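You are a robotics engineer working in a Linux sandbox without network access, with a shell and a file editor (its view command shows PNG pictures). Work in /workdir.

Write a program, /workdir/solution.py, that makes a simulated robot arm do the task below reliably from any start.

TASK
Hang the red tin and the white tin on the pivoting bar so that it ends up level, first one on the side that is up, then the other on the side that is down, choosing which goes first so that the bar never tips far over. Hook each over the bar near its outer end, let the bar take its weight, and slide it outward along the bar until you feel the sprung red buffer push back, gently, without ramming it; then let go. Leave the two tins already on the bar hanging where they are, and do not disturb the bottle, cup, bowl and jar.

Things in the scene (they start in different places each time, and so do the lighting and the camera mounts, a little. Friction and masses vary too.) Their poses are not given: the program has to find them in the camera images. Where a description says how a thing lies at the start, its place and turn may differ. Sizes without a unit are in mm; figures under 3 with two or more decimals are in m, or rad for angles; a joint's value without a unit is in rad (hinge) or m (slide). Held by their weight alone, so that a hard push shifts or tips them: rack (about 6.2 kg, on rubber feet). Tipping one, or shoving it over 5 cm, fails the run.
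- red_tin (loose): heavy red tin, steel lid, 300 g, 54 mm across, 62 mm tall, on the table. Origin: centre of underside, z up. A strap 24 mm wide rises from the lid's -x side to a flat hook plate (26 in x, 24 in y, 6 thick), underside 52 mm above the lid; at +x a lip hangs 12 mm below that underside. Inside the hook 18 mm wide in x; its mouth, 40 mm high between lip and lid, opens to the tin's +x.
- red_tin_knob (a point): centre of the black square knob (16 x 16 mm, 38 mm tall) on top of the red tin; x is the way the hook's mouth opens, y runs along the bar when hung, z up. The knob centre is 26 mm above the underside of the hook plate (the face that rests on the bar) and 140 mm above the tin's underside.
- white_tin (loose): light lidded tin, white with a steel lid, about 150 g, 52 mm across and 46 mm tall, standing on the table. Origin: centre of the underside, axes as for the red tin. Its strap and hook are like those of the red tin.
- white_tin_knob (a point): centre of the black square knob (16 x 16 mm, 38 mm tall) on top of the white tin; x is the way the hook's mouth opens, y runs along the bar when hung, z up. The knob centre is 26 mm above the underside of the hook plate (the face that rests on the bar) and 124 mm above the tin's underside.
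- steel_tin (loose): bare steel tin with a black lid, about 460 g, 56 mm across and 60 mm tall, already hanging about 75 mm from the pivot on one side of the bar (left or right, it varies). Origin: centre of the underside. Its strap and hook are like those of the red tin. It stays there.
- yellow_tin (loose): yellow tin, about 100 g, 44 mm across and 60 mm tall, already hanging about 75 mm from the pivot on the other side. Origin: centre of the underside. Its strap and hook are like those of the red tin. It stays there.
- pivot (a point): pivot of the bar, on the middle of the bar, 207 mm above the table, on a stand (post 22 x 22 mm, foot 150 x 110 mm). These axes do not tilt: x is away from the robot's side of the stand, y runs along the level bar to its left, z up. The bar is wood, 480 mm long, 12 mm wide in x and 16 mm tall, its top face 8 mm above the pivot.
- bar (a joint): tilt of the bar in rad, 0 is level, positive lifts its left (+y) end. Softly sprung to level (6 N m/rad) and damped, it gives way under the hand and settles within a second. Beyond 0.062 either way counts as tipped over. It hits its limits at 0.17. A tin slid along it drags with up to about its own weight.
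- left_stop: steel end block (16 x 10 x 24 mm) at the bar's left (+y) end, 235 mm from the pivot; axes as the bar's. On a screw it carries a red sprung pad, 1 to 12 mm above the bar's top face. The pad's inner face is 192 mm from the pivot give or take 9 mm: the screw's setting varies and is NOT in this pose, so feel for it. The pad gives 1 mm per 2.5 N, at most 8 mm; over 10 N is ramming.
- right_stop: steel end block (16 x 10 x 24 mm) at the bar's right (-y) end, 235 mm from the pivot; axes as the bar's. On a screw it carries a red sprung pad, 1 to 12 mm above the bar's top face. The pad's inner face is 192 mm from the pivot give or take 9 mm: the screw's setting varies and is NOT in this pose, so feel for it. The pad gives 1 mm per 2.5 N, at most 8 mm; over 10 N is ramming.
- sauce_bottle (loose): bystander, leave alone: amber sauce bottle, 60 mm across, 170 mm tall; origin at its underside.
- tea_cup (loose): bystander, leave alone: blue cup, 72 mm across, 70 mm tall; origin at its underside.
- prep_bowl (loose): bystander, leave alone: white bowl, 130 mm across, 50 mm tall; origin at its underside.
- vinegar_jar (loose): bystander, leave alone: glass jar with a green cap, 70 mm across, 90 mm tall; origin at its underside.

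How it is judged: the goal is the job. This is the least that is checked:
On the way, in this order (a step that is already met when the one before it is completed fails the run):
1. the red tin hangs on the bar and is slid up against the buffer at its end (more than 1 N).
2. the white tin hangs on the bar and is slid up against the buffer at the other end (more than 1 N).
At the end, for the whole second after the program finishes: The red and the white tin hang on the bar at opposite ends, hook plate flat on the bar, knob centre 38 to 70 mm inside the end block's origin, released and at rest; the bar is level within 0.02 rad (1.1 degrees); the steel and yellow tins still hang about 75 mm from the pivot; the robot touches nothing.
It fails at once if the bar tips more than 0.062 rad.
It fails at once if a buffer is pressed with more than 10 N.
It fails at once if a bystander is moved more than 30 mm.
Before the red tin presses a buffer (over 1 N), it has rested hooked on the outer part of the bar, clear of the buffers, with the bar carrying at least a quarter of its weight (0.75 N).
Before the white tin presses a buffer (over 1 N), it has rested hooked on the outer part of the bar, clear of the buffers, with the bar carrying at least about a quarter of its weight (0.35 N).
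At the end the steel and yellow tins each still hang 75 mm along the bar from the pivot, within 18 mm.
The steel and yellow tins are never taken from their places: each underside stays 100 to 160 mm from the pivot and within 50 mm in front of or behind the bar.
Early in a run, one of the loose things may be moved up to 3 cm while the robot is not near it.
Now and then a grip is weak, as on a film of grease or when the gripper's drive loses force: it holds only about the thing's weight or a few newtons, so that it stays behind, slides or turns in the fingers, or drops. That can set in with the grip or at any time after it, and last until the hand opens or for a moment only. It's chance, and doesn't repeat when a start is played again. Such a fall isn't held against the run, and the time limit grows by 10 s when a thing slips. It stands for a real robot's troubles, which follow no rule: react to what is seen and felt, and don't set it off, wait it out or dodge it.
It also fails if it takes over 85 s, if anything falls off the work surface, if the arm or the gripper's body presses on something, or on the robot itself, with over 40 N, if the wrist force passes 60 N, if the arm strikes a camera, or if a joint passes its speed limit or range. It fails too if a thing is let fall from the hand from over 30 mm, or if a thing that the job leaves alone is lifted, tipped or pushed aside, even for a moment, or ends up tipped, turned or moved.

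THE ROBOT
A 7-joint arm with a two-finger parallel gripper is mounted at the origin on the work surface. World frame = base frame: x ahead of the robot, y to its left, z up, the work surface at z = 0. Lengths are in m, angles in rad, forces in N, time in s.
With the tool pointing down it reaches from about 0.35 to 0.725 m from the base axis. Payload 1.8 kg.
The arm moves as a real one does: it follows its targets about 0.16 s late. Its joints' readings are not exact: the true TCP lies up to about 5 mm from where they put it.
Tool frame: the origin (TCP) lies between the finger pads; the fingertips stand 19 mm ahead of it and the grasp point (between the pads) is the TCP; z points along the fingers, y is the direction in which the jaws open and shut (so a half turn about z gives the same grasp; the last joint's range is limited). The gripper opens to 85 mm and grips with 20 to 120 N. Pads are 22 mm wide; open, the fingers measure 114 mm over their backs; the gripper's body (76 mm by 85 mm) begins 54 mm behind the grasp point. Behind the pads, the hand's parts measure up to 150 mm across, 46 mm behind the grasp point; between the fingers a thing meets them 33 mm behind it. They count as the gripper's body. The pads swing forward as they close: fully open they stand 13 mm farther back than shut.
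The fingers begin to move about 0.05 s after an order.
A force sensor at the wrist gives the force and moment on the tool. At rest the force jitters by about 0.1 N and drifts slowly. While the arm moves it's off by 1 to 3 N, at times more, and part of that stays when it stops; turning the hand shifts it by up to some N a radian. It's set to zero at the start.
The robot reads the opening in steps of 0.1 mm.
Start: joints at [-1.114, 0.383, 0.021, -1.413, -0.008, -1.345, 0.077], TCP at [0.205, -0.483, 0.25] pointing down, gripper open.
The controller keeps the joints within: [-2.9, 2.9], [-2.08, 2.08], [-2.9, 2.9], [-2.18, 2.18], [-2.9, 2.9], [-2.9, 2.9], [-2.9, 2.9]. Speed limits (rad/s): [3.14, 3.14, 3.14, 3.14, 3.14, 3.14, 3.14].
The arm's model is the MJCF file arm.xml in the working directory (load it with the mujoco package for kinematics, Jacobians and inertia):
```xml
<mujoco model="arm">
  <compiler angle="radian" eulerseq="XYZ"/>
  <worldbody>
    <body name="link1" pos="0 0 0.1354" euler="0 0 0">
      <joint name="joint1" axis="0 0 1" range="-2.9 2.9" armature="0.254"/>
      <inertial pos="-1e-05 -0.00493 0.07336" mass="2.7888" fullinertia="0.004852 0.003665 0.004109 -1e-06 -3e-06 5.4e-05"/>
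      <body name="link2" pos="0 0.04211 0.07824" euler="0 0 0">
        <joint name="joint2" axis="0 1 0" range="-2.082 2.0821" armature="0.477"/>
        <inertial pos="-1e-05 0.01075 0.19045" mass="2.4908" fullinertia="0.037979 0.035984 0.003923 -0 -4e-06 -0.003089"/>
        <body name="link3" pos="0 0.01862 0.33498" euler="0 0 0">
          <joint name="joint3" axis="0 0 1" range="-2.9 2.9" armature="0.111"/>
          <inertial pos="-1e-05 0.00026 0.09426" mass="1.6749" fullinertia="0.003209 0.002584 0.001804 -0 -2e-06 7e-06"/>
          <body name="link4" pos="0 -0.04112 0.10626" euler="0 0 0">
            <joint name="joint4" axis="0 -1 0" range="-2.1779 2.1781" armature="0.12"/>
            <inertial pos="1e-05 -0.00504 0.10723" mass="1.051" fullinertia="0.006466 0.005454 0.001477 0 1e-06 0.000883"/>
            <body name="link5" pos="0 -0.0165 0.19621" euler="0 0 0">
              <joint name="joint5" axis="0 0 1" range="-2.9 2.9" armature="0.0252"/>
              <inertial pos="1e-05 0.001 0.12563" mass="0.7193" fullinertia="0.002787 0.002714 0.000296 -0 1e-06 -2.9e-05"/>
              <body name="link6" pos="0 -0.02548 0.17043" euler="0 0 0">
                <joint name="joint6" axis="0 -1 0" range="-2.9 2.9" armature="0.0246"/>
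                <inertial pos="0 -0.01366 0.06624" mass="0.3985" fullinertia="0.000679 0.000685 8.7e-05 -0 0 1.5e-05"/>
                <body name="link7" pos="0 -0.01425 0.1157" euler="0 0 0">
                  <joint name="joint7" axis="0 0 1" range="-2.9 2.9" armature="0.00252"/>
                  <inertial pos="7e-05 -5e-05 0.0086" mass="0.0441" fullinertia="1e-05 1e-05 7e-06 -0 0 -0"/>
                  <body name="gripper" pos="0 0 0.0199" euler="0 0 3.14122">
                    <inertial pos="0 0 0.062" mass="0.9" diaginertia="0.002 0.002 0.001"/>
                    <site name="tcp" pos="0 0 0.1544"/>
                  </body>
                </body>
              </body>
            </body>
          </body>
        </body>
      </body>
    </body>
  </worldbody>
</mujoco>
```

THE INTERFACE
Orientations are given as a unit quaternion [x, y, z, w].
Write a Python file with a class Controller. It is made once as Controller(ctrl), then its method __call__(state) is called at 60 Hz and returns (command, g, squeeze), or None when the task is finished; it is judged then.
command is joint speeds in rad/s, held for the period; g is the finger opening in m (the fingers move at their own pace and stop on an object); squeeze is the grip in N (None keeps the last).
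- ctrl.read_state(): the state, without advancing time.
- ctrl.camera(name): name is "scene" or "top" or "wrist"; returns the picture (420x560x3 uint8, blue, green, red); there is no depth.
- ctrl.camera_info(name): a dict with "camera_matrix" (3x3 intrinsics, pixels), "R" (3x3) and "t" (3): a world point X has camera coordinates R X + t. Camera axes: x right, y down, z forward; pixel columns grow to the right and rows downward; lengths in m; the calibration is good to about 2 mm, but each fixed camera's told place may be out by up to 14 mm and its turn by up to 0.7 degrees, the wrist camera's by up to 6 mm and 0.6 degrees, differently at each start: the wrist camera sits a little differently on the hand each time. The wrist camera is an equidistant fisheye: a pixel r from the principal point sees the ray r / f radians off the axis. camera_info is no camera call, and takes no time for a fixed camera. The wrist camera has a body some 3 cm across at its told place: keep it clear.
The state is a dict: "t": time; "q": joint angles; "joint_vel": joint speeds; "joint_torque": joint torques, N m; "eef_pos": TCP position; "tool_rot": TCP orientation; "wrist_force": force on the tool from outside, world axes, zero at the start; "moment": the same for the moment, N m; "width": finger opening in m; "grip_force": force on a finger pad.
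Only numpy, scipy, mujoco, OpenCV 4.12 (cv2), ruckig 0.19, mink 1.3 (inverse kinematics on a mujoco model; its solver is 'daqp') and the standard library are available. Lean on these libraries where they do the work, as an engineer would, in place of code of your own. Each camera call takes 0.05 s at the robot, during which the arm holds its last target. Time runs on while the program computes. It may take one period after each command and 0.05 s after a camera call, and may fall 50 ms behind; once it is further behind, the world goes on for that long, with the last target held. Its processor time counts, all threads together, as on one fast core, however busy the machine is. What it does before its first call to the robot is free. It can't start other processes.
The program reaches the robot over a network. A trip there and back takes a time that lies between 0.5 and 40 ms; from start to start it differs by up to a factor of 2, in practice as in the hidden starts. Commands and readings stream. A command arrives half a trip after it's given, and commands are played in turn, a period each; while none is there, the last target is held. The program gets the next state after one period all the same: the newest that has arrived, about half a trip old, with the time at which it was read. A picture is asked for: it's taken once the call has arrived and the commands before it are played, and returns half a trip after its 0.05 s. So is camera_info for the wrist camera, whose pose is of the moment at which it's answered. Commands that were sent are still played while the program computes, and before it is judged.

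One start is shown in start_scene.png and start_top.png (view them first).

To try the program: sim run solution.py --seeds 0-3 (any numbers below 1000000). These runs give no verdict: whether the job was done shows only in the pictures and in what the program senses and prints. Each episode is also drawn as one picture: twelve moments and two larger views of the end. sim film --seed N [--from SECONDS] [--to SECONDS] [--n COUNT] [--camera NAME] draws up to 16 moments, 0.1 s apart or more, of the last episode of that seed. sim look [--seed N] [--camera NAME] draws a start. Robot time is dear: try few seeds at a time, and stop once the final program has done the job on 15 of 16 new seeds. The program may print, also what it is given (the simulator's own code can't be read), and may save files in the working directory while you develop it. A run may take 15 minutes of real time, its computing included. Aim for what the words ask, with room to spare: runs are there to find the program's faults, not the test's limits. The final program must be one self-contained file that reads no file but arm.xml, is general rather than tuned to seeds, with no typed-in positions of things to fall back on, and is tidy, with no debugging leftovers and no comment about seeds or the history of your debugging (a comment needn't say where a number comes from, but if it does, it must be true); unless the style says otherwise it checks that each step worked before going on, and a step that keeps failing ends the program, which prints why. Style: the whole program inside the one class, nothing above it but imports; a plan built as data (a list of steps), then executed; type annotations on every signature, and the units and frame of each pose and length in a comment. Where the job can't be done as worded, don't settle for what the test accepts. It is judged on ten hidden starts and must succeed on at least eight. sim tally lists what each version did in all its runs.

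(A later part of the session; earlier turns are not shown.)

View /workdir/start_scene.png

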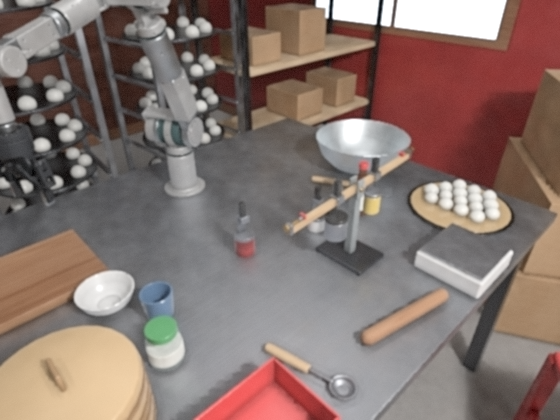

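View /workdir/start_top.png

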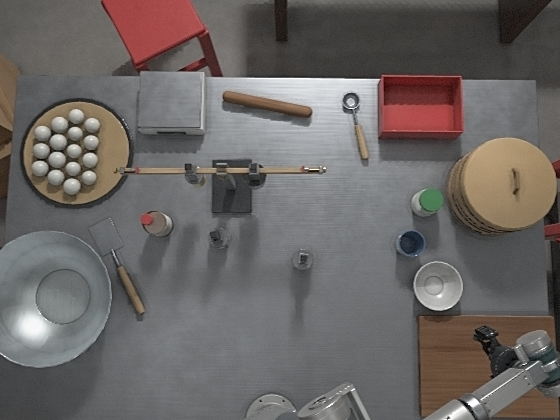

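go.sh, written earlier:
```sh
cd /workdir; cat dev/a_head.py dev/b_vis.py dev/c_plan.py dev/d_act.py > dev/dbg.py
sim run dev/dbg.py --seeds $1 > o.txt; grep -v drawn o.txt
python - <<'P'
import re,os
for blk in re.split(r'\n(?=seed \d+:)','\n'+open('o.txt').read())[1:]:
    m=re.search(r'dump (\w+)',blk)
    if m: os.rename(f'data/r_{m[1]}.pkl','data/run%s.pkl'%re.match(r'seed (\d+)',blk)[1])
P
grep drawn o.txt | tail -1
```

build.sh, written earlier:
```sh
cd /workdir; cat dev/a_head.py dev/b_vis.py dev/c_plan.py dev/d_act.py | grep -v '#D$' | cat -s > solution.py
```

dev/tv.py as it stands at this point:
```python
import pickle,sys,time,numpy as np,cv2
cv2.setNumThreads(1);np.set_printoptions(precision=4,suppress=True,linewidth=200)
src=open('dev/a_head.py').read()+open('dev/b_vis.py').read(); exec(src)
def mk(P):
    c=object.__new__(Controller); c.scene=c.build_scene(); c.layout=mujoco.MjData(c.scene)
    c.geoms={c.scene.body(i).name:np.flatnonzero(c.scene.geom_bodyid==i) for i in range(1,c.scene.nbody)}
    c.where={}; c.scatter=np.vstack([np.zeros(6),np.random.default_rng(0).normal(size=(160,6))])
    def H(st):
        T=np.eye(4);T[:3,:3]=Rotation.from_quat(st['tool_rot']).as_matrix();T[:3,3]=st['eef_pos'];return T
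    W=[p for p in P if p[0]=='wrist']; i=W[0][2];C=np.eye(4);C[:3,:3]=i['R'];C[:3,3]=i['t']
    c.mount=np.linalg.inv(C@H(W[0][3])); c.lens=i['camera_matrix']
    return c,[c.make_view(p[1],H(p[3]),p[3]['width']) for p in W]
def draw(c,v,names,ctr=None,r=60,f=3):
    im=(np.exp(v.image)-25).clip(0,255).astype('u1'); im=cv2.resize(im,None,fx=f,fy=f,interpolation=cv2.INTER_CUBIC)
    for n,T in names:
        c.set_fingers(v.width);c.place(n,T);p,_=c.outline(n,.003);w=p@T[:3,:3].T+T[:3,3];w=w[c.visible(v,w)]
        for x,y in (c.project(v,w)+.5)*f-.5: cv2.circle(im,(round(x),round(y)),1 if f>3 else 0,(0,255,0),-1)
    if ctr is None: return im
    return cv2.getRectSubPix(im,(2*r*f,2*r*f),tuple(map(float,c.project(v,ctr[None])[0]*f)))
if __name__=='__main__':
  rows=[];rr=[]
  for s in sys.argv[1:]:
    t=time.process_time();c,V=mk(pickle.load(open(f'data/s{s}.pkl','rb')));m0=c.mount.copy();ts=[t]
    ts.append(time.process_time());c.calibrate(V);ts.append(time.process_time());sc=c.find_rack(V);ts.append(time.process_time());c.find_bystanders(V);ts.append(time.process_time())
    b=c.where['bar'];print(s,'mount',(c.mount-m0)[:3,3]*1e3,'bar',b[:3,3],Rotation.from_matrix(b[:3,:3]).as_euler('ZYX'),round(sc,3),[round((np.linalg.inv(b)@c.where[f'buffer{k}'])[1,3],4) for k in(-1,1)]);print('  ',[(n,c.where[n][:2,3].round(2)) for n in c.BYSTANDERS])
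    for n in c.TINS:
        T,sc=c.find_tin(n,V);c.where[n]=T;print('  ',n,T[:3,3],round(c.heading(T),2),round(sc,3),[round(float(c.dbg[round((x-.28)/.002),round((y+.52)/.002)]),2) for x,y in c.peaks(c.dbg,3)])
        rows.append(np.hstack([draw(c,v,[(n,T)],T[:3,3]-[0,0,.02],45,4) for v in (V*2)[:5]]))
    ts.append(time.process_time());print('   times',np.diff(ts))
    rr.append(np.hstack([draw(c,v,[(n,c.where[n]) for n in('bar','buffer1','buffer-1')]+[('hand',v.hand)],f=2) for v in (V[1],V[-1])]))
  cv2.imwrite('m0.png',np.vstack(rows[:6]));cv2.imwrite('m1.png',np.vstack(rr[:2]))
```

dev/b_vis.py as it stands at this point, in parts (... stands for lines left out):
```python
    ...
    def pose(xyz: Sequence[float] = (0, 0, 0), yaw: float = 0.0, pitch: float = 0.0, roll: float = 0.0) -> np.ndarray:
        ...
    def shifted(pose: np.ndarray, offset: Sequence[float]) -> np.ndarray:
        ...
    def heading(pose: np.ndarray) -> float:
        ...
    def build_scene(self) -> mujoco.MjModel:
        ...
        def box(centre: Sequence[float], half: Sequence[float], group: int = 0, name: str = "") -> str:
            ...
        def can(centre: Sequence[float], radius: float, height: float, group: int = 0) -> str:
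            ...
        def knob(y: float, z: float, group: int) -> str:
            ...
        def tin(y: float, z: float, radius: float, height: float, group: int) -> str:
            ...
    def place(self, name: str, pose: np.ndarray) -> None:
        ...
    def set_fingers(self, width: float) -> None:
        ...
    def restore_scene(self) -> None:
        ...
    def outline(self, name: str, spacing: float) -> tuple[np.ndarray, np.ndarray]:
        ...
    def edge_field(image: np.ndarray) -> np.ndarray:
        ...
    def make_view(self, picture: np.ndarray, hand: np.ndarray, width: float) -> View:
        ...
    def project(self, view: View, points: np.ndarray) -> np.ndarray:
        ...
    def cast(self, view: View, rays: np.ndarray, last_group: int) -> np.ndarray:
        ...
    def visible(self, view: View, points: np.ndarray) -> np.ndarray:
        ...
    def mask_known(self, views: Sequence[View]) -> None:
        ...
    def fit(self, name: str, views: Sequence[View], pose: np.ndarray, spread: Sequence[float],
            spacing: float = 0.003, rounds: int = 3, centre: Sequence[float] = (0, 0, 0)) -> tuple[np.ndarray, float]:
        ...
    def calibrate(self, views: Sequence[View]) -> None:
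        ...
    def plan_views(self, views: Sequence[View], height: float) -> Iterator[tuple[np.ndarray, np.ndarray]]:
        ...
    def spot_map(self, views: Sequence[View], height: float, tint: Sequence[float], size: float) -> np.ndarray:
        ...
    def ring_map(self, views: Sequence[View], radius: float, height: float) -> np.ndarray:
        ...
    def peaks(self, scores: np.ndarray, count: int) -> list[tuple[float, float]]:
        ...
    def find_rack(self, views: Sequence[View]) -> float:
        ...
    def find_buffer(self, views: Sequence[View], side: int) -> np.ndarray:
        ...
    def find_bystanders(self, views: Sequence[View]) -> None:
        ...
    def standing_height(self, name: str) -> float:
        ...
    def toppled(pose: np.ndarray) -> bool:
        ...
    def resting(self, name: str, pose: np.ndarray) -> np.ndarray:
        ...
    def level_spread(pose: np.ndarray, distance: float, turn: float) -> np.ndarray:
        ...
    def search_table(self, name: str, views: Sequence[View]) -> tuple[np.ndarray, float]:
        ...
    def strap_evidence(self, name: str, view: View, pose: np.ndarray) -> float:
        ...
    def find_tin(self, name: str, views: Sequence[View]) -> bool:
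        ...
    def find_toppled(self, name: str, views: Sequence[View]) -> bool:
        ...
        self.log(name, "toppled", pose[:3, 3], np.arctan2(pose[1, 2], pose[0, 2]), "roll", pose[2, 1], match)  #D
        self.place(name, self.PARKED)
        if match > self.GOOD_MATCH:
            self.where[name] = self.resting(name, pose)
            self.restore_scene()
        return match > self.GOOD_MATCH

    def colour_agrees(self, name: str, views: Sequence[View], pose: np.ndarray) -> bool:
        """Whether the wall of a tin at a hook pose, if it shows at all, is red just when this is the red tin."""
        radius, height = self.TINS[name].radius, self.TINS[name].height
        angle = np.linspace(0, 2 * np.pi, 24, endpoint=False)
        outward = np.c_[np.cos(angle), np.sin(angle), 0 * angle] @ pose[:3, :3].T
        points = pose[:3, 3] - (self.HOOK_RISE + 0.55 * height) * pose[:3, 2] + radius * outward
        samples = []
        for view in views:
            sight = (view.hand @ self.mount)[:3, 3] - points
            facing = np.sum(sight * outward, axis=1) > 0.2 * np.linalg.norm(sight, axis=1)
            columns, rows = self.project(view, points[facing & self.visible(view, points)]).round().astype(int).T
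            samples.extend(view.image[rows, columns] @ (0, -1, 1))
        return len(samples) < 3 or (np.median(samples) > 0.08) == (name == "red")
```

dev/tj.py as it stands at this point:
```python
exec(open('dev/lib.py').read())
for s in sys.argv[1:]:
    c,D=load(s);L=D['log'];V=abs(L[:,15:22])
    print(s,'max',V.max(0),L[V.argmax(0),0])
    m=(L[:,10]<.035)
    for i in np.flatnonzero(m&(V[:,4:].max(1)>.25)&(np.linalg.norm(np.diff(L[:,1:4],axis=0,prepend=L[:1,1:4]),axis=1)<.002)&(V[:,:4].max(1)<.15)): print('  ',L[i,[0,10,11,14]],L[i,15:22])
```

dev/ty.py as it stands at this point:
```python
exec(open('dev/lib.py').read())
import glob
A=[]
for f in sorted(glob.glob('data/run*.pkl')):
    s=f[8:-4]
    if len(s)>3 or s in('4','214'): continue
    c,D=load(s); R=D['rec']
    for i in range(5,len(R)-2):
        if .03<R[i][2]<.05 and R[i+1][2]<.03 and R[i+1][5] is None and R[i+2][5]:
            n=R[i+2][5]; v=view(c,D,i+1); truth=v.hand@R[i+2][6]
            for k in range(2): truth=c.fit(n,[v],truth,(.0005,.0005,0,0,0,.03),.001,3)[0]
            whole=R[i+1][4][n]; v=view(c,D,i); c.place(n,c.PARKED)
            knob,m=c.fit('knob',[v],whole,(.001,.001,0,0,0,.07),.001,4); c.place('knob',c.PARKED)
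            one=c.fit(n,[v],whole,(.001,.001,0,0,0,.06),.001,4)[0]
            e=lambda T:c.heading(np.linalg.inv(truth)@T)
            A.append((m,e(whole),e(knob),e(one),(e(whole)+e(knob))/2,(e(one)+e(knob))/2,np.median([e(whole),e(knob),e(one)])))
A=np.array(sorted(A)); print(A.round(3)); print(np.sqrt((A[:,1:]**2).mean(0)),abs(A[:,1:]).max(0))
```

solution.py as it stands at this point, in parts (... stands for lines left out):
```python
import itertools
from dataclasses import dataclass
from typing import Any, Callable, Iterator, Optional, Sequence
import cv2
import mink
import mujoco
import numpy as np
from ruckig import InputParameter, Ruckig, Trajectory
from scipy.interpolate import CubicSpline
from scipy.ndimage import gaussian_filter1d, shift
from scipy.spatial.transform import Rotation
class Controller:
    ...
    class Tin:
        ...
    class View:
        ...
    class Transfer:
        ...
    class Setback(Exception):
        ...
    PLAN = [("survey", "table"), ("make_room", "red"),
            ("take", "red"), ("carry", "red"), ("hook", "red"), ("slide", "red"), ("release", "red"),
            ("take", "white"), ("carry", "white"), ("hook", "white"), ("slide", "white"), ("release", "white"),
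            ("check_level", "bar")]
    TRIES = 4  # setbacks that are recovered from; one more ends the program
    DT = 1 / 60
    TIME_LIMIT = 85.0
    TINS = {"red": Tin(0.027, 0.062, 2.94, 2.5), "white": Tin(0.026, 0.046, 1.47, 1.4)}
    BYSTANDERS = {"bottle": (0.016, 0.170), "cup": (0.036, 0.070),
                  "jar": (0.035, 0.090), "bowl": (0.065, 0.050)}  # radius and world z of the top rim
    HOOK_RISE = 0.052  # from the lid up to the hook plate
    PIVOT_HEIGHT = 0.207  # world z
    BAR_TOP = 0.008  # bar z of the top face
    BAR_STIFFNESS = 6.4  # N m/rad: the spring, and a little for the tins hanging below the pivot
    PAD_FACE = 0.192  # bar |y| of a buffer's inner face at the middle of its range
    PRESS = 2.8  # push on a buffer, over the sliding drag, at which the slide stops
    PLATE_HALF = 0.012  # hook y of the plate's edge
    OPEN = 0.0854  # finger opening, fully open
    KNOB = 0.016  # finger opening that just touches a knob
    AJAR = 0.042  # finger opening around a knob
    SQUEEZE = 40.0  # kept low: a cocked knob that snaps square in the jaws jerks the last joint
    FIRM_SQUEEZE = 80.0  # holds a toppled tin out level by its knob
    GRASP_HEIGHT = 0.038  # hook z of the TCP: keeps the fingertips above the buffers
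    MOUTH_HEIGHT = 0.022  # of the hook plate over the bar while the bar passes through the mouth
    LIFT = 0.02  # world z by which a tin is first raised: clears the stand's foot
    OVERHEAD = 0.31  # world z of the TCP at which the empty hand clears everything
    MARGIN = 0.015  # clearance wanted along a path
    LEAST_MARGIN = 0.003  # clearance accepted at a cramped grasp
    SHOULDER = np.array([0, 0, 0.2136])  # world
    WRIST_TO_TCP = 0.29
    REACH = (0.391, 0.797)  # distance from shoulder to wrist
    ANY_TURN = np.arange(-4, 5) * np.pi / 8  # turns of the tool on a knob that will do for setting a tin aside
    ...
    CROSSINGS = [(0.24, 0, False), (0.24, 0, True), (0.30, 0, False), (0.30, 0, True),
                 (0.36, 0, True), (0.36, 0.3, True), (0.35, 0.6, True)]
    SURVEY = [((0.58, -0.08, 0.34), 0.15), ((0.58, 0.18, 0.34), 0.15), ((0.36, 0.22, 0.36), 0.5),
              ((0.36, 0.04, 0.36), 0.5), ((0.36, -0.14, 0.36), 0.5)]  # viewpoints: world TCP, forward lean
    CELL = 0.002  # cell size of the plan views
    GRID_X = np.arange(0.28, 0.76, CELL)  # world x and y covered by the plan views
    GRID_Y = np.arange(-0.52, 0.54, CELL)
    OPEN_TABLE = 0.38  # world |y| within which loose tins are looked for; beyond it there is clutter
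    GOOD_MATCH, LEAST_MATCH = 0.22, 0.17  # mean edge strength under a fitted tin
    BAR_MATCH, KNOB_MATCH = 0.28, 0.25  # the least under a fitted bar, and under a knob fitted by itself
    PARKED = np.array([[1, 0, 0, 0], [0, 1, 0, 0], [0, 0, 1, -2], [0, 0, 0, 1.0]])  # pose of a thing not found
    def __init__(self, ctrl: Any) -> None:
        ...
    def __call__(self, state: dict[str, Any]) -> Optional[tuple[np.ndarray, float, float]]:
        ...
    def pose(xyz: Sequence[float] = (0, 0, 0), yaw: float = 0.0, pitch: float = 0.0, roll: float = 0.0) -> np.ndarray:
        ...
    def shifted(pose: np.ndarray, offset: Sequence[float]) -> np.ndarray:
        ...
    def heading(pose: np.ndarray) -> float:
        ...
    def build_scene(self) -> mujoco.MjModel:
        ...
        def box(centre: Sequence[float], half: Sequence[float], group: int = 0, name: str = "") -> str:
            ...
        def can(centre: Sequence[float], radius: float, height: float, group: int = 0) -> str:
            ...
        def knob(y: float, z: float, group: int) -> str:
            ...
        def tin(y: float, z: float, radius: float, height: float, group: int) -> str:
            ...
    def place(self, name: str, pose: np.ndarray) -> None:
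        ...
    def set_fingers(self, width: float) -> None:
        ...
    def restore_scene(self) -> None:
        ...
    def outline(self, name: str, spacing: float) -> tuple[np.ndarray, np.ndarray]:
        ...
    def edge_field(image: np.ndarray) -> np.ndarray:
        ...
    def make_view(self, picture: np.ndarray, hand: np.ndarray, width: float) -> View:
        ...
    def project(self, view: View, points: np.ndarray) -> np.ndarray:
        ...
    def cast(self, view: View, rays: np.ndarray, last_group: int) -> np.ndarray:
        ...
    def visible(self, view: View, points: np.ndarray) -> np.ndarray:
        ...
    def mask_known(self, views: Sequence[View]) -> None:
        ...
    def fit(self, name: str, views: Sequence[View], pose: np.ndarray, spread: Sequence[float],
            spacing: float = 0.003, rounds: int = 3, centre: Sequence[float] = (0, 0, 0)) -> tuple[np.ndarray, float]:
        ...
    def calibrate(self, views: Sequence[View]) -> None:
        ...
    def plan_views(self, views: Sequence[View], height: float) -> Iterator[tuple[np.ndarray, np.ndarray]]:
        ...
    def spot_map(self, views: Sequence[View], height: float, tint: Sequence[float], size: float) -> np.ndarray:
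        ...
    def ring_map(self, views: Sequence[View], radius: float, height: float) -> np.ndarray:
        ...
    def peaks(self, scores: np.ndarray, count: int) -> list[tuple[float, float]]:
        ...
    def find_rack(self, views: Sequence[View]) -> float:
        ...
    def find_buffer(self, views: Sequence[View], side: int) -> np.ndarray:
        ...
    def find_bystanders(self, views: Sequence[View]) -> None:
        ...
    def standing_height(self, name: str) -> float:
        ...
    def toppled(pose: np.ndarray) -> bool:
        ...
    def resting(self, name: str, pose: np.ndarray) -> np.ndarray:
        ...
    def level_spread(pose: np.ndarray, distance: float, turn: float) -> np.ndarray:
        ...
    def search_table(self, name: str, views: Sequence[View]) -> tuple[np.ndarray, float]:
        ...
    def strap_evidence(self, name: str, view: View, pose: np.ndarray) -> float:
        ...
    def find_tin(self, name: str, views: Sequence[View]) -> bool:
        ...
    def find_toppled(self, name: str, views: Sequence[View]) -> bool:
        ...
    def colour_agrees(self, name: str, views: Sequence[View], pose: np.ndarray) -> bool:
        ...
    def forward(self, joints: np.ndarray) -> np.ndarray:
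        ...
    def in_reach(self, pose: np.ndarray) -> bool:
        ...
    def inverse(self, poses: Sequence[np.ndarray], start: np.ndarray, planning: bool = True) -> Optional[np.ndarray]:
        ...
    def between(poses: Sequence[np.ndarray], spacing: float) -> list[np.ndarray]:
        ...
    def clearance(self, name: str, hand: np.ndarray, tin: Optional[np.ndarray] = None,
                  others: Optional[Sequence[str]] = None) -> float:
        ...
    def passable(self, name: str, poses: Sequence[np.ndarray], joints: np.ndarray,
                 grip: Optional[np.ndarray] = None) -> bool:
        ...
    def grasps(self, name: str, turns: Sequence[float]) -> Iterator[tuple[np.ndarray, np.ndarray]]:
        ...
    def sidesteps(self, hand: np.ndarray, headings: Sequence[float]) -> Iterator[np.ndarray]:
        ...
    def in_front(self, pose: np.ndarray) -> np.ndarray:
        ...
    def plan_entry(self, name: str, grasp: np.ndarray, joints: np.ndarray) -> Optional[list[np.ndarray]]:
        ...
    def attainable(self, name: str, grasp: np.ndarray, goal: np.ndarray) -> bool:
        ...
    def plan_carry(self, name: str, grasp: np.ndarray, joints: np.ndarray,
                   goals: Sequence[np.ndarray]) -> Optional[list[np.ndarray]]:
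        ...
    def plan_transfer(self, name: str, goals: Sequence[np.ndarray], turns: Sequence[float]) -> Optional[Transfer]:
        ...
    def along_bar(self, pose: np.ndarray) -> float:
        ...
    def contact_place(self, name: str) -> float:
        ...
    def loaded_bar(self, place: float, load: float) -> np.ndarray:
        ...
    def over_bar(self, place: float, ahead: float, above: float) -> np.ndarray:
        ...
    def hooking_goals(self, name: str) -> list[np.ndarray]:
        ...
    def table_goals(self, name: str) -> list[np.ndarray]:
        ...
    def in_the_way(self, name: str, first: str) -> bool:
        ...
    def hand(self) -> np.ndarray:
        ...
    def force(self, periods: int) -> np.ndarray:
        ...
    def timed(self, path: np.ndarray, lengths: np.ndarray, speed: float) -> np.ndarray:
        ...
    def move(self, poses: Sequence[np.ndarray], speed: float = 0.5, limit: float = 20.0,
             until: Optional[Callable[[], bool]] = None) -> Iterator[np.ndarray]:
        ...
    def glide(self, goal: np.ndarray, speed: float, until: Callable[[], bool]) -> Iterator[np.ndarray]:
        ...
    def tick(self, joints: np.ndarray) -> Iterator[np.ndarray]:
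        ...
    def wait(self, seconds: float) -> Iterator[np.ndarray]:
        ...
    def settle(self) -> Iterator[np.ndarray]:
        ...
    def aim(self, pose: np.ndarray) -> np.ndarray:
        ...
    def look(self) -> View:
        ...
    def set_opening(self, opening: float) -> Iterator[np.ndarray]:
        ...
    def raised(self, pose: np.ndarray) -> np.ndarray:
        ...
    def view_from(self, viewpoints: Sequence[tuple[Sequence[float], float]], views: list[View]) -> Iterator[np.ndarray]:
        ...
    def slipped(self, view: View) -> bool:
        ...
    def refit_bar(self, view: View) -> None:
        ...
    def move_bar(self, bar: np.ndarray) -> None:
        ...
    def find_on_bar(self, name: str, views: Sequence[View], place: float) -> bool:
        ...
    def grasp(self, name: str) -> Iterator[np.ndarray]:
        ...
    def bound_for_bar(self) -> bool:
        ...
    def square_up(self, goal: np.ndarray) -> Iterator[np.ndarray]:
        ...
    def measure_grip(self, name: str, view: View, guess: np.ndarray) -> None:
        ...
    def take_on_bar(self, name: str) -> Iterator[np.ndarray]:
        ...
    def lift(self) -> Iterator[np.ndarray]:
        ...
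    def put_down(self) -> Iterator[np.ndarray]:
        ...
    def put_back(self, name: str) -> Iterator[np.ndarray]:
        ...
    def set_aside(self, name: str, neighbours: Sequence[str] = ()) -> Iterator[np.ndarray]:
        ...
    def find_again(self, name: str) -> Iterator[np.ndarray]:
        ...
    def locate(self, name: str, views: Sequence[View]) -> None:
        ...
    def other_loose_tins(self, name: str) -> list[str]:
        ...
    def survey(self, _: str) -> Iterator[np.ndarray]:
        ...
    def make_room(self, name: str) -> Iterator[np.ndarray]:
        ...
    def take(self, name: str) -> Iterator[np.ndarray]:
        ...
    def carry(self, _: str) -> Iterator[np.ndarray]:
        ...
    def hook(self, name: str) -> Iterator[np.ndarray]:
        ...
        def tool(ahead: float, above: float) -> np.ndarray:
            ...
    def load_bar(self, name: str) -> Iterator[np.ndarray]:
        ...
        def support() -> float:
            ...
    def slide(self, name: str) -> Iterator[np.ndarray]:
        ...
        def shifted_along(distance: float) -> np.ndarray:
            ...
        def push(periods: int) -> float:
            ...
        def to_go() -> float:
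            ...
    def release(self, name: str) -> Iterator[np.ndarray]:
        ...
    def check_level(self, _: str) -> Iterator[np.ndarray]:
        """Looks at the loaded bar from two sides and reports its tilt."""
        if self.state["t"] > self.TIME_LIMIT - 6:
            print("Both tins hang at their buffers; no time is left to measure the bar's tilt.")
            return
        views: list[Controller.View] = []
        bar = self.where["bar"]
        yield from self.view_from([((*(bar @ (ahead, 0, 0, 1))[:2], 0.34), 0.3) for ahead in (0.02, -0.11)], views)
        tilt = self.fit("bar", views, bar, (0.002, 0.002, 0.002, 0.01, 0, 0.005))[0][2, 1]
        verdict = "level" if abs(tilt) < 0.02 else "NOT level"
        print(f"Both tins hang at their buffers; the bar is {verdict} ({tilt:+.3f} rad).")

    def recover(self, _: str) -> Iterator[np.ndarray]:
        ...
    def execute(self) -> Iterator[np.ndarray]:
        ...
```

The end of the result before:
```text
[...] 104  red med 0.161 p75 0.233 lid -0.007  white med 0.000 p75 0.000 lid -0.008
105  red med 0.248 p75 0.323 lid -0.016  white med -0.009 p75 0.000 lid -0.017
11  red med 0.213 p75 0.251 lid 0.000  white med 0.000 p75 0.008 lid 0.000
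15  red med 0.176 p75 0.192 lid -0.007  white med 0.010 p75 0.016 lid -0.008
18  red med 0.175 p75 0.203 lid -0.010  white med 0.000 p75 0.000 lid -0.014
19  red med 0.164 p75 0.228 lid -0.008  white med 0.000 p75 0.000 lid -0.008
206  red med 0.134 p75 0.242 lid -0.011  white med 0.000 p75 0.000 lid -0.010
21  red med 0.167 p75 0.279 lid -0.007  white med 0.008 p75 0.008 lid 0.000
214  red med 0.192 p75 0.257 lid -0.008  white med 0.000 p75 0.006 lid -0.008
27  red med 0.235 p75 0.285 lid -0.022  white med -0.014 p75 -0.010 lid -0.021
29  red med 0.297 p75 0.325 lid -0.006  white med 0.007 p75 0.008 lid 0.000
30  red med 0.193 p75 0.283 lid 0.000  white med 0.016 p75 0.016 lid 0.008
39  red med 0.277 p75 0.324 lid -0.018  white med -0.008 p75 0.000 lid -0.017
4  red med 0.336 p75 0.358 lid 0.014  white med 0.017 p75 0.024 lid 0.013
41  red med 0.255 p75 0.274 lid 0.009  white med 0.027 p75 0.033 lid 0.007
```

```bash
cd /workdir; python - <<'P'
s=open('dev/b_vis.py').read()
a=s.index('    def colour_agrees(')
s=s[:a]+'''    def colour_agrees(self, name: str, views: Sequence[View], pose: np.ndarray) -> bool:
        """Whether the wall of a tin at a hook pose, if it shows, is redder than its lid just when it is the red tin."""
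        radius, height = self.TINS[name].radius, self.TINS[name].height
        angle = np.linspace(0, 2 * np.pi, 24, endpoint=False)
        outward = np.c_[np.cos(angle), np.sin(angle), 0 * angle] @ pose[:3, :3].T
        lid = pose[:3, 3] - self.HOOK_RISE * pose[:3, 2] + 0.8 * radius * outward
        wall = pose[:3, 3] - (self.HOOK_RISE + 0.55 * height) * pose[:3, 2] + radius * outward

        def redness(view: Controller.View, points: np.ndarray) -> np.ndarray:
            columns, rows = self.project(view, points[self.visible(view, points)]).round().astype(int).T
            return view.image[rows, columns] @ (0, -1, 1)

        on_wall, on_lid = [], []
        for view in views:
            sight = (view.hand @ self.mount)[:3, 3] - wall
            facing = np.sum(sight * outward, axis=1) > 0.2 * np.linalg.norm(sight, axis=1)
            if facing.any():
                on_wall.extend(redness(view, wall[facing]))
            on_lid.extend(redness(view, lid))
        if min(len(on_wall), len(on_lid)) < 3:
            return True
        return (np.percentile(on_wall, 75) - np.median(on_lid) > 0.05) == (name == "red")
'''
open('dev/b_vis.py','w').write(s)
P
cat > dev/tr2.py <<'P'
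exec(open('dev/lib.py').read())
import glob
for f in sorted(glob.glob('data/run*.pkl')):
    s=f[8:-4]
    if len(s)>3: continue
    c,D=load(s); c.log=lambda *a:0; vs=[view(c,D,i) for i in range(5)]; old=dict(D['rec'][5][4] if len(D['rec'])>5 else D['where']); c.where={k:v for k,v in old.items() if k not in c.TINS}; c.restore_scene(); o=s
    for n in c.TINS:
        ok=c.find_tin(n,vs); o+=' %s %s'%(ok,c.rel(old[n],c.where[n]) if n in old else (c.where[n][:2,3],c.heading(c.where[n])))
    print(o)
P
python dev/tr2.py
cat dev/[a-d]_*.py > dev/i1.py; cat >> dev/i1.py <<'P'

_c = Controller.check_level
def _check(self, n):
    yield from _c(self, n)
    bar = self.where["bar"]
    for yaw in (1.57, 0, -1.57):
        views = []
        for ahead in (-0.16, -0.06, 0.04):
            yield from self.move([self.pose((*(bar @ (ahead, 0, 0, 1))[:2], 0.33), yaw, 0, np.pi)]); yield from self.settle(); views.append(self.look())
        print("yaw", yaw, [round(self.fit("bar", views, bar @ self.pose(roll=r - bar[2, 1]), (0.002, 0.002, 0.002, 0.01, 0, 0.005), 0.003, 4)[0][2, 1], 4) for r in (-0.02, 0)])
Controller.check_level = _check
P
sim run dev/i1.py --seeds 222 | grep -E "seed|mount|yaw|Both|loaded|on bar|pressed|engaged"
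```

```text
10 True d[0.2 -0.1 1.2]mm r[0.000 0.000 0.006] True d[0.0 -0.1 3.6]mm r[0.000 0.000 -0.034]
100 True d[-0.0 0.0 0.0]mm r[0.000 0.000 -0.000] True d[0.0 0.0 0.0]mm r[0.000 0.000 0.000]
101 True d[0.0 0.0 0.0]mm r[0.000 0.000 -0.000] True d[0.0 0.0 0.0]mm r[0.000 0.000 0.000]
102 True d[-0.0 0.0 0.0]mm r[0.000 0.000 -0.000] True d[-0.0 -0.0 0.0]mm r[0.000 0.000 -0.000]
103 True d[0.0 0.0 0.0]mm r[0.000 0.000 0.000] True d[0.0 0.0 0.0]mm r[0.000 0.000 -0.000]
104 True d[-0.0 0.0 0.0]mm r[0.000 0.000 0.000] True d[0.0 0.0 0.0]mm r[0.000 0.000 -0.000]
105 True d[0.0 -0.0 0.0]mm r[0.000 0.000 -0.000] True d[0.0 0.0 0.0]mm r[0.000 0.000 -0.000]
11 True d[0.0 -0.0 0.0]mm r[0.000 0.000 -0.000] True d[0.0 0.0 0.0]mm r[0.000 0.000 0.000]
15 True d[0.0 -0.0 0.0]mm r[0.000 0.000 0.000] True d[-0.2 -0.5 0.0]mm r[0.000 0.000 -0.002]
18 True d[0.0 -0.0 0.0]mm r[0.000 0.000 -0.000] True d[0.0 0.0 0.0]mm r[0.000 0.000 -0.000]
19 True d[0.0 0.0 0.0]mm r[0.000 0.000 0.000] True d[0.0 0.0 0.0]mm r[0.000 0.000 0.000]
206 True d[0.0 -0.0 0.0]mm r[0.000 0.000 -0.000] True d[0.0 0.0 0.0]mm r[0.000 0.000 -0.000]
21 True d[-0.0 0.0 0.0]mm r[0.000 0.000 0.000] True d[0.0 0.0 0.0]mm r[0.000 0.000 0.000]
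214 True d[0.0 0.0 0.0]mm r[0.000 0.000 0.000] True d[-0.0 0.0 0.0]mm r[0.000 0.000 -0.000]
221 True (array([ 0.5587, -0.1509]), -0.5999188280152175) True (array([0.4946, 0.1454]), 0.2931489074581268)
27 True d[0.0 0.0 0.0]mm r[0.000 0.000 0.000] True d[0.0 0.0 0.0]mm r[0.000 0.000 -0.000]
29 True d[0.0 -0.0 0.0]mm r[0.000 0.000 -0.000] True d[0.0 0.0 0.0]mm r[0.000 0.000 -0.000]
30 True d[0.0 -0.7 3.3]mm r[0.000 0.000 0.027] True d[-0.2 0.3 -0.1]mm r[0.000 0.000 0.009]
39 True d[0.0 -0.0 0.0]mm r[0.000 0.000 -0.000] True d[0.0 0.0 0.0]mm r[0.000 0.000 0.000]
4 True d[0.0 -0.0 0.0]mm r[0.000 0.000 -0.000] True d[0.0 0.0 0.0]mm r[0.000 0.000 -0.000]
41 True d[-0.0 0.0 0.0]mm r[0.000 0.000 0.000] True d[0.0 0.0 0.0]mm r[0.000 0.000 0.000]
seed 222: ran (65.55 s, 1.18 s of it while the program computed)
    7.9 mount [ 4.1772 -2.8821  2.1649] bar [0.6489 0.0567 0.2096] 0.1039 -0.0521 0.5465 [-0.183, 0.201]
    19.2 engaged [ 0.0682  0.4429 -0.1815] d[0.4 0.6 5.2]mm r[-0.000 -0.001 -0.001]
    20.5 loaded [0.3346 0.2192 2.5142] 2.5
    24.1 pressed 3.4026 drag 0.8376 past 0.0015 [-1.4946  4.2367  2.3553]
    26.6 on bar d[-0.7 0.4 -0.0]mm r[-0.000 -0.008 -0.015] 0.3823
    38.1 engaged [ 0.4291  0.2244 -0.0461] d[-0.2 1.1 5.0]mm r[0.000 -0.001 -0.001]
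    39.2 loaded [0.6724 0.5293 1.7223] 1.4
    43.6 pressed 4.2492 drag 0.1704 past 0.0033 [ 0.1026 -4.4669  1.2239]
    46.4 on bar d[0.2 0.5 0.8]mm r[0.000 0.004 -0.062] 0.3266
    Both tins hang at their buffers; the bar is level (-0.017 rad).
    yaw 1.57 [np.float64(-0.0074), np.float64(-0.0066)]
    yaw 0 [np.float64(-0.016), np.float64(-0.0177)]
    yaw -1.57 [np.float64(-0.0022), np.float64(-0.0046)]
seed 222 drawn, picture: /workdir/pics/film_84_222.png
```

```bash
cd /workdir; python - <<'P'
exec(open('dev/ed.py').read())
edit('dev/d_act.py',[
('"""Looks at the loaded bar from two sides and reports its tilt."""','"""Looks at the loaded bar from two sides and reports its tilt, good to about the camera\'s 0.01 rad."""'),
('''        verdict = "level" if abs(tilt) < 0.02 else "NOT level"
        print(f"Both tins hang at their buffers; the bar is {verdict} ({tilt:+.3f} rad).")''',
'''        print(f"Both tins hang at their buffers; the bar's tilt reads {tilt:+.3f} rad, give or take 0.01.")
        if abs(tilt) > 0.03:
            print("The bar is not level.")''')])
P
bash dev/build.sh; awk 'length>120{print FNR": "$0}' solution.py; md5sum solution.py; sim run solution.py --seeds 221,230-237 > f1.txt; grep -v drawn f1.txt | sed 's/(forces.*limit)//'
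```

```text
adec69432b6747b606e1528cc0e9a41d  solution.py
seed 221: ran (50.15 s, 1.31 s of it while the program computed)
  peaks : {'wrist_N': 5.23, 'joint_speed': 0.49}
  printed:
    Both tins hang at their buffers; the bar's tilt reads -0.003 rad, give or take 0.01.
seed 230: ran (76.14 s, 1.66 s of it while the program computed)
  peaks : {'wrist_N': 14.91, 'joint_speed': 0.49}
  printed:
    Both tins hang at their buffers; the bar's tilt reads -0.006 rad, give or take 0.01.
seed 231: ran (76.1 s, 1.97 s of it while the program computed)
  peaks : {'wrist_N': 12.8, 'joint_speed': 0.56}
  printed:
    19.2 s, take red: there is no room, within reach, to grasp and move the red tin.
    33.1 s, take red: there is no room, within reach, to grasp and move the red tin.
    47.0 s, take red: there is no room, within reach, to grasp and move the red tin.
    60.9 s, take red: there is no room, within reach, to grasp and move the red tin.
    74.8 s, take red: there is no room, within reach, to grasp and move the red tin.
    Giving up: too many setbacks.
seed 232: ran (54.53 s, 2.13 s of it while the program computed)
  peaks : {'wrist_N': 3.82, 'joint_speed': 0.56}
  printed:
    12.4 s, take red: a pose is out of the arm's reach.
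    22.5 s, take red: a pose is out of the arm's reach.
    32.4 s, take red: a pose is out of the arm's reach.
    41.9 s, take red: a pose is out of the arm's reach.
    53.2 s, take red: the tin is askew in the fingers.
    Giving up: too many setbacks.
seed 233: ran (59.22 s, 1.38 s of it while the program computed)
  peaks : {'wrist_N': 5.44, 'joint_speed': 0.49}
  printed:
    14.5 s, take red: the grip is weak.
    Both tins hang at their buffers; the bar's tilt reads +0.008 rad, give or take 0.01.
seed 234: ran (53.36 s, 1.37 s of it while the program computed)
  peaks : {'wrist_N': 5.27, 'joint_speed': 0.49}
  printed:
    Both tins hang at their buffers; the bar's tilt reads -0.008 rad, give or take 0.01.
seed 235: ran (62.08 s, 1.88 s of it while the program computed)
  peaks : {'wrist_N': 4.96, 'joint_speed': 0.49}
  printed:
    37.9 s, take white: the grip is weak.
    Both tins hang at their buffers; the bar's tilt reads -0.008 rad, give or take 0.01.
seed 236: ran (64.33 s, 1.46 s of it while the program computed)
  peaks : {'wrist_N': 11.08, 'joint_speed': 0.49}
  printed:
    Both tins hang at their buffers; the bar's tilt reads -0.002 rad, give or take 0.01.
seed 237: ran (56.71 s, 1.42 s of it while the program computed)
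  peaks : {'wrist_N': 5.33, 'joint_speed': 0.49}
  printed:
    14.7 s, take red: the grip is weak.
    15.3 s, the red tin was not put back: the tin slipped out of the fingers.
    Both tins hang at their buffers; the bar's tilt reads +0.002 rad, give or take 0.01.
9 run
```

```bash
cd /workdir; grep "23[0-2] drawn" f1.txt; sed -i 's/^    TRIES = 4 /    TRIES = 0 /' dev/a_head.py; bash dev/go.sh 231,232 | cut -c1-260; sed -i 's/^    TRIES = 0 /    TRIES = 4 /' dev/a_head.py; python - <<'P'
exec(open('dev/lib.py').read())
ims=[]
for s in (231,232):
    c,D=load(s); ims.append(np.hstack([D['rec'][3][0],D['rec'][-1][0],D['end'][1]]))
cv2.imwrite('m.png',np.vstack(ims))
P
```

View /workdir/m.png

```text
seed 230 drawn, picture: /workdir/pics/film_93_230.png
seed 231 drawn, picture: /workdir/pics/film_93_231.png
seed 232 drawn, picture: /workdir/pics/film_93_232.png
seed 231: ran (20.9 s, 1.4 s of it while the program computed)
  peaks (forces smoothed over 0.04 s; joint_speed as a share of its limit): {'wrist_N': 12.49, 'joint_speed': 0.49}
  printed:
    8.0 mount [-1.1569  1.3625  3.6783] bar [0.588  0.1419 0.206 ] -0.0225 0.0399 0.4624 [-0.192, 0.199]
    8.0 red found [ 0.4601 -0.0324  0.114 ] -0.0851 0.2975 5
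    8.0 votes [70. 30.  2. 22.] -0.0851
    8.0 rel [-0.124  -0.1772]
    8.0 white found [0.4227 0.1982 0.0951] -0.7144 0.204 3
    8.0 votes [29. 50. 25.  1.] 0.8564
    8.0 rel [-0.1665  0.0526]
    8.0 aside red [ 0.44  -0.05   0.133]
    8.0 plan red lean 0.2 turn -0.0 [[0.459, -0.032, 0.31], [0.459, -0.032, 0.192], [0.46, -0.032, 0.133], [0.46, -0.032, 0.239], [0.44, -0.05, 0.24], [0.44, -0.05, 0.133]]
    10.6 look d[-0.1 -0.7 0.0]mm r[0.000 0.000 -0.045] 0.2963 0.113
    11.8 look d[0.7 -0.3 0.0]mm r[0.000 0.000 -0.029] 0.2863 0.113
    11.8 knob d[1.8 -0.0 0.0]mm r[0.000 0.000 -0.014] 0.2808
    12.6 at grasp d[-0.2 0.7 0.0]mm r[0.000 0.001 -0.000] [ 1.9466 -1.9436  0.0284]
    12.9 closed 0.0153 42.2619 [ 1.897  -1.6414  1.4734]
    12.9 seated d[-1.8 1.9 -0.0]mm r[0.000 -0.003 0.013] 0.3988
    12.9 other 0.8447
    13.8 lifted [-0.1975 -0.1947 -2.936 ]
    13.8 grip d[-0.2 0.3 -5.3]mm r[0.000 -0.001 0.000] 0.3709 0.3961 41.8653 0.0153
    19.4 stands [ 0.4431 -0.0501  0.113 ] -0.0023 0.2732
    19.4 s, take red: there is no room, within reach, to grasp and move the red tin.
    Giving up: too many setbacks.
    dump 5395eb
seed 232: ran (13.8 s, 1.03 s of it while the program computed)
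  peaks (forces smoothed over 0.04 s; joint_speed as a share of its limit): {'wrist_N': 2.63, 'joint_speed': 0.49}
  printed:
    7.9 mount [ 0.9331 -3.3899  2.6155] bar [ 0.5492 -0.0294  0.2079] -0.0564 -0.0467 0.5178 [-0.189, 0.189]
    7.9 red found [ 0.5084 -0.1534  0.1124] -0.5799 0.2995 5
    7.9 votes [75. 46. -3. 27.] -0.5799
    7.9 rel [-0.0337 -0.1261]
    7.9 white found [0.4105 0.1322 0.099 ] 0.338 0.2834 5
    7.9 votes [ 58.  25. -11.   6.] 0.338
    7.9 rel [-0.1476  0.1536]
    7.9 aside red [ 0.39   -0.15    0.1349]
    7.9 plan red lean 0.8 turn 1.1781 [[0.482, -0.171, 0.31], [0.482, -0.171, 0.172], [0.483, -0.152, 0.135], [0.483, -0.152, 0.241], [0.39, -0.15, 0.24], [0.39, -0.15, 0.135]]
    10.8 look d[-1.4 1.0 0.0]mm r[0.000 0.000 -0.133] 0.2927 0.1149
    12.4 look d[0.3 -1.0 0.0]mm r[0.000 0.000 -0.027] 0.303 0.1149
    12.4 knob d[-0.0 -0.0 0.0]mm r[0.000 0.000 0.007] 0.2771
    12.4 s, take red: a pose is out of the arm's reach.
    Giving up: too many setbacks.
    dump 9174b0
2 run
seed 232 drawn, picture: /workdir/pics/film_95_232.png
```

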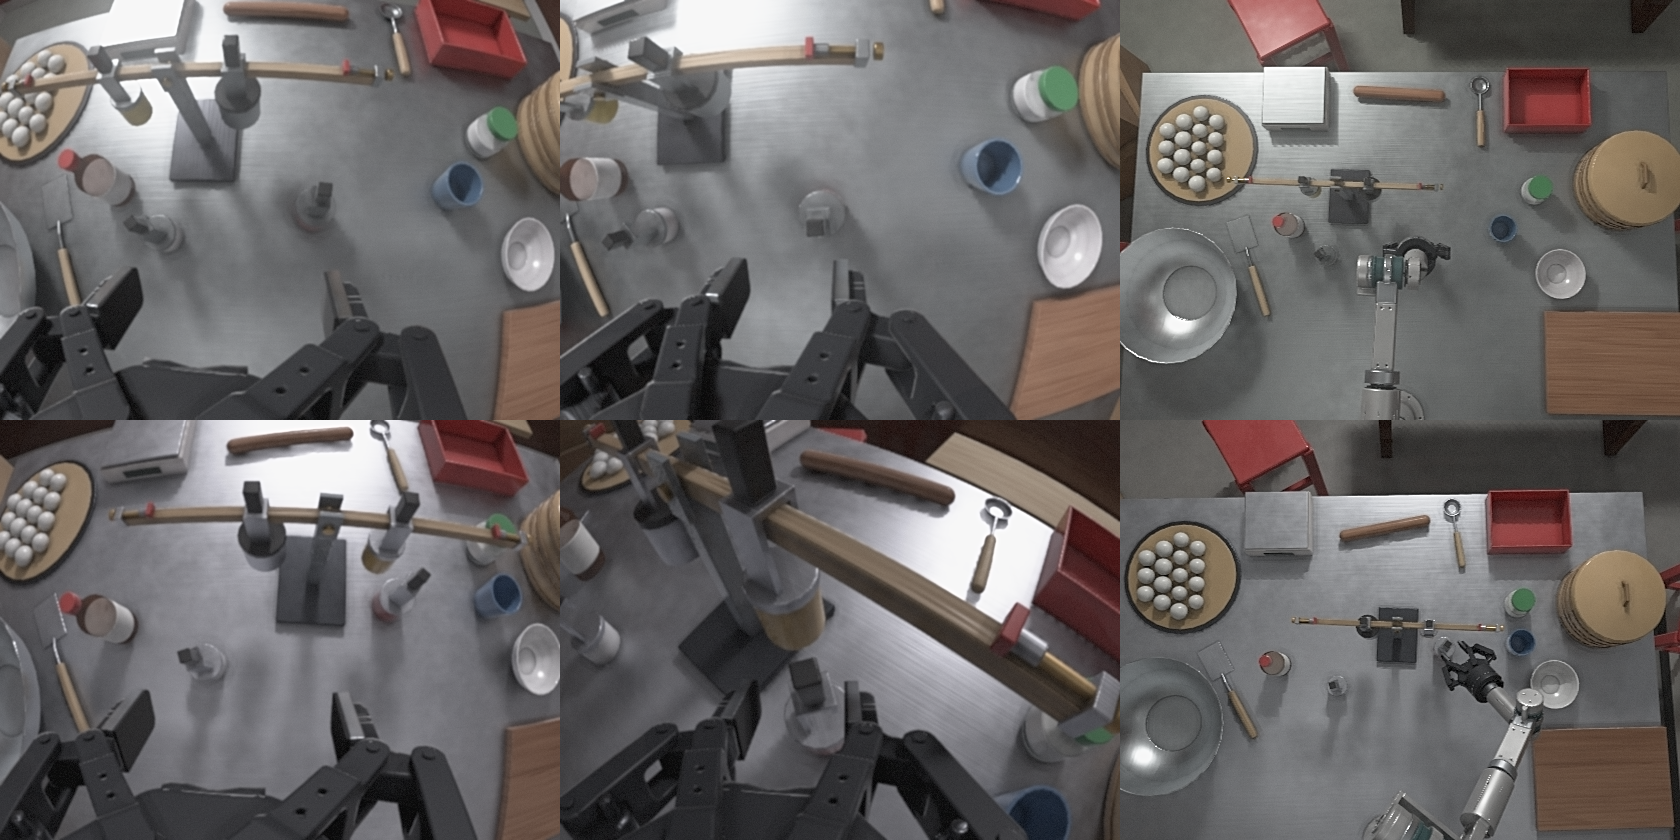

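```bash
cd /workdir; cat > dev/t231.py <<'P'
exec(open('dev/lib.py').read())
import glob
c,D=load(231); view(c,D,5); c.side={'red':1,'white':-1}; n='red'
print({k:(np.linalg.inv(c.where['stand'])@v)[:2,3] for k,v in c.where.items()})
g=c.pose((0,0,c.GRASP_HEIGHT),0,-.2,np.pi); c.set_fingers(.016)
for place in np.arange(.125,.185,.01):
    print('%.3f'%place,[[round(c.clearance(n,T@g,T,o)*1e3) for o in (['bottle'],['bar','buffer1'])] for gap in (.05,.035,.03,.025,.02,.01,0) for T in [c.over_bar(place,-gap,.022)]])
c.restore_scene()
ims=[]
for i in range(5):
    v=view(c,D,i); c.where=dict(D['rec'][5][4]); B=c.where['bottle']; im=draw(c,v,[],None,f=3)
    a=np.linspace(0,6.28,40)
    for r,z in ((.03,0),(.03,.14),(.016,.17)):
        for x,y in (c.project(v,B[:3,3]+np.c_[r*np.cos(a),r*np.sin(a),z+0*a])+.5)*3-.5: cv2.circle(im,(round(x),round(y)),1,(0,255,0),-1)
    ims.append(cv2.getRectSubPix(im,(380,380),tuple((c.project(v,B[None,:3,3]+(0,0,.09))[0]*3).clip(0,1679))))
cv2.imwrite('m.png',np.hstack(ims))
for f in sorted(glob.glob('data/run*.pkl')):
    D=pickle.load(open(f,'rb')); w=D['where']
    if len(f)<17 and 'bottle' in w: print(f[8:-4],w['bar'][:2,3],w['bottle'][:2,3],(np.linalg.inv(w['stand'])@w['bottle'])[:2,3],(np.linalg.inv(w['stand'])@w['cup'])[:2,3],(np.linalg.inv(w['stand'])@w['jar'])[:2,3])
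P
python dev/t231.py
```

View /workdir/m.png

```text
{'bar': array([0., 0.]), 'stand': array([0., 0.]), 'buffer-1': array([ 0.    , -0.1918]), 'buffer1': array([-0.    ,  0.1988]), 'bottle': array([-0.0914,  0.1481]), 'cup': array([-0.0828, -0.4119]), 'jar': array([ 0.0252, -0.5015]), 'bowl': array([-0.1953, -0.5685]), 'red': array([-0.124 , -0.1772]), 'white': array([-0.1665,  0.0526])}
0.125 [[-9, 12], [4, 2], [9, -1], [14, -3], [15, -5], [15, -8], [15, -10]]
0.135 [[-13, 15], [1, 11], [6, 8], [11, 6], [15, 4], [15, 1], [15, 0]]
0.145 [[-12, 15], [0, 14], [5, 13], [9, 11], [14, 10], [15, 10], [15, 3]]
0.155 [[-12, 15], [0, 14], [5, 13], [10, 11], [15, 10], [15, 10], [15, 3]]
0.165 [[-11, 15], [1, 14], [6, 13], [11, 11], [15, 10], [15, 10], [15, 3]]
0.175 [[-8, 15], [5, 14], [9, 13], [14, 10], [15, 7], [15, 6], [15, 3]]
10 [0.6392 0.0339] [0.502 0.312] [-0.1634  0.2646] [-0.0621 -0.413 ] [ 0.075  -0.4187]
100 [ 0.668  -0.0727] [0.544 0.338] [-0.1739  0.3922] [-0.1218 -0.2201] [-0.0412 -0.3007]
101 [ 0.6562 -0.0126] [0.482 0.336] [-0.163   0.3544] [-0.1043 -0.324 ] [-0.0109 -0.3433]
102 [0.6111 0.1217] [0.466 0.338] [-0.1561  0.2089] [-0.0465 -0.5126] [ 0.0586 -0.5334]
103 [0.5151 0.0898] [0.426 0.334] [-0.0624  0.2523] [-0.0365 -0.4102] [ 0.0375 -0.4905]
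104 [0.6112 0.0795] [0.494 0.35 ] [-0.1456  0.2574] [-0.0212 -0.4618] [ 0.097  -0.4579]
105 [0.6356 0.0374] [0.488 0.32 ] [-0.1447  0.2842] [-0.1515 -0.3478] [-0.018  -0.3972]
11 [ 0.4998 -0.0795] [0.474 0.306] [-0.0749  0.3792] [ 0.0285 -0.2952] [ 0.1761 -0.2826]
15 [0.5341 0.0804] [ 0.28 -0.52] [-0.1798 -0.6265] [-0.1798 -0.6265] [-0.1798 -0.6265]
18 [ 0.6624 -0.0403] [ 0.28 -0.52] [-0.3267 -0.5197] [-0.3267 -0.5197] [-0.3267 -0.5197]
19 [0.5232 0.0788] [0.438 0.354] [-0.1198  0.2629] [ 0.0831 -0.4438] [ 0.1787 -0.418 ]
206 [0.5808 0.1102] [0.498 0.358] [-0.0933  0.2444] [-0.0027 -0.4526] [ 0.0797 -0.5135]
21 [0.5865 0.0454] [0.518 0.344] [-0.1011  0.2894] [-0.0491 -0.3929] [ 0.0584 -0.4376]
214 [0.623  0.0864] [0.492 0.352] [-0.0995  0.279 ] [-0.1748 -0.4351] [-0.0235 -0.4849]
221 [0.6275 0.0476] [0.532 0.29 ] [-0.0819  0.2473] [-0.1222 -0.3714] [-0.0197 -0.4012]
231 [0.588  0.1419] [0.5   0.292] [-0.0914  0.1481] [-0.0828 -0.4119] [ 0.0252 -0.5015]
232 [ 0.5492 -0.0294] [0.472 0.288] [-0.095   0.3126] [-0.0106 -0.3297] [ 0.1034 -0.3273]
27 [ 0.5633 -0.1015] [0.524 0.34 ] [-0.0584  0.4394] [-0.0583 -0.2612] [ 0.099  -0.2885]
29 [ 0.537  -0.1026] [0.474 0.328] [-0.0884  0.4265] [ 0.029  -0.2662] [ 0.1106 -0.2939]
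30 [ 0.5604 -0.0115] [0.502 0.346] [-0.0467  0.3593] [-0.069  -0.3123] [ 0.0373 -0.3659]
39 [0.5825 0.1206] [0.45  0.324] [-0.1409  0.1971] [ 0.0004 -0.4371] [ 0.0916 -0.4609]
4 [0.5855 0.1164] [0.53  0.366] [-0.0827  0.2421] [-0.0051 -0.4355] [ 0.0809 -0.5046]
41 [0.5886 0.1316] [0.512 0.384] [-0.0518  0.2586] [-0.1443 -0.4257] [-0.006  -0.5114]
9104 [0.6132 0.0793] [0.494 0.35 ] [-0.1456  0.2574] [-0.0212 -0.4618] [ 0.097  -0.4579]
9105 [0.6348 0.0374] [0.488 0.32 ] [-0.1447  0.2842] [-0.1515 -0.3478] [-0.018  -0.3972]
9204 [0.6121 0.0795] [0.494 0.35 ] [-0.1456  0.2574] [-0.0212 -0.4618] [ 0.097  -0.4579]
9205 [0.6357 0.0374] [0.488 0.32 ] [-0.1447  0.2842] [-0.1515 -0.3478] [-0.018  -0.3972]
9304 [0.5858 0.1164] [0.53  0.366] [-0.0827  0.2421] [-0.0051 -0.4355] [ 0.0809 -0.5046]
```

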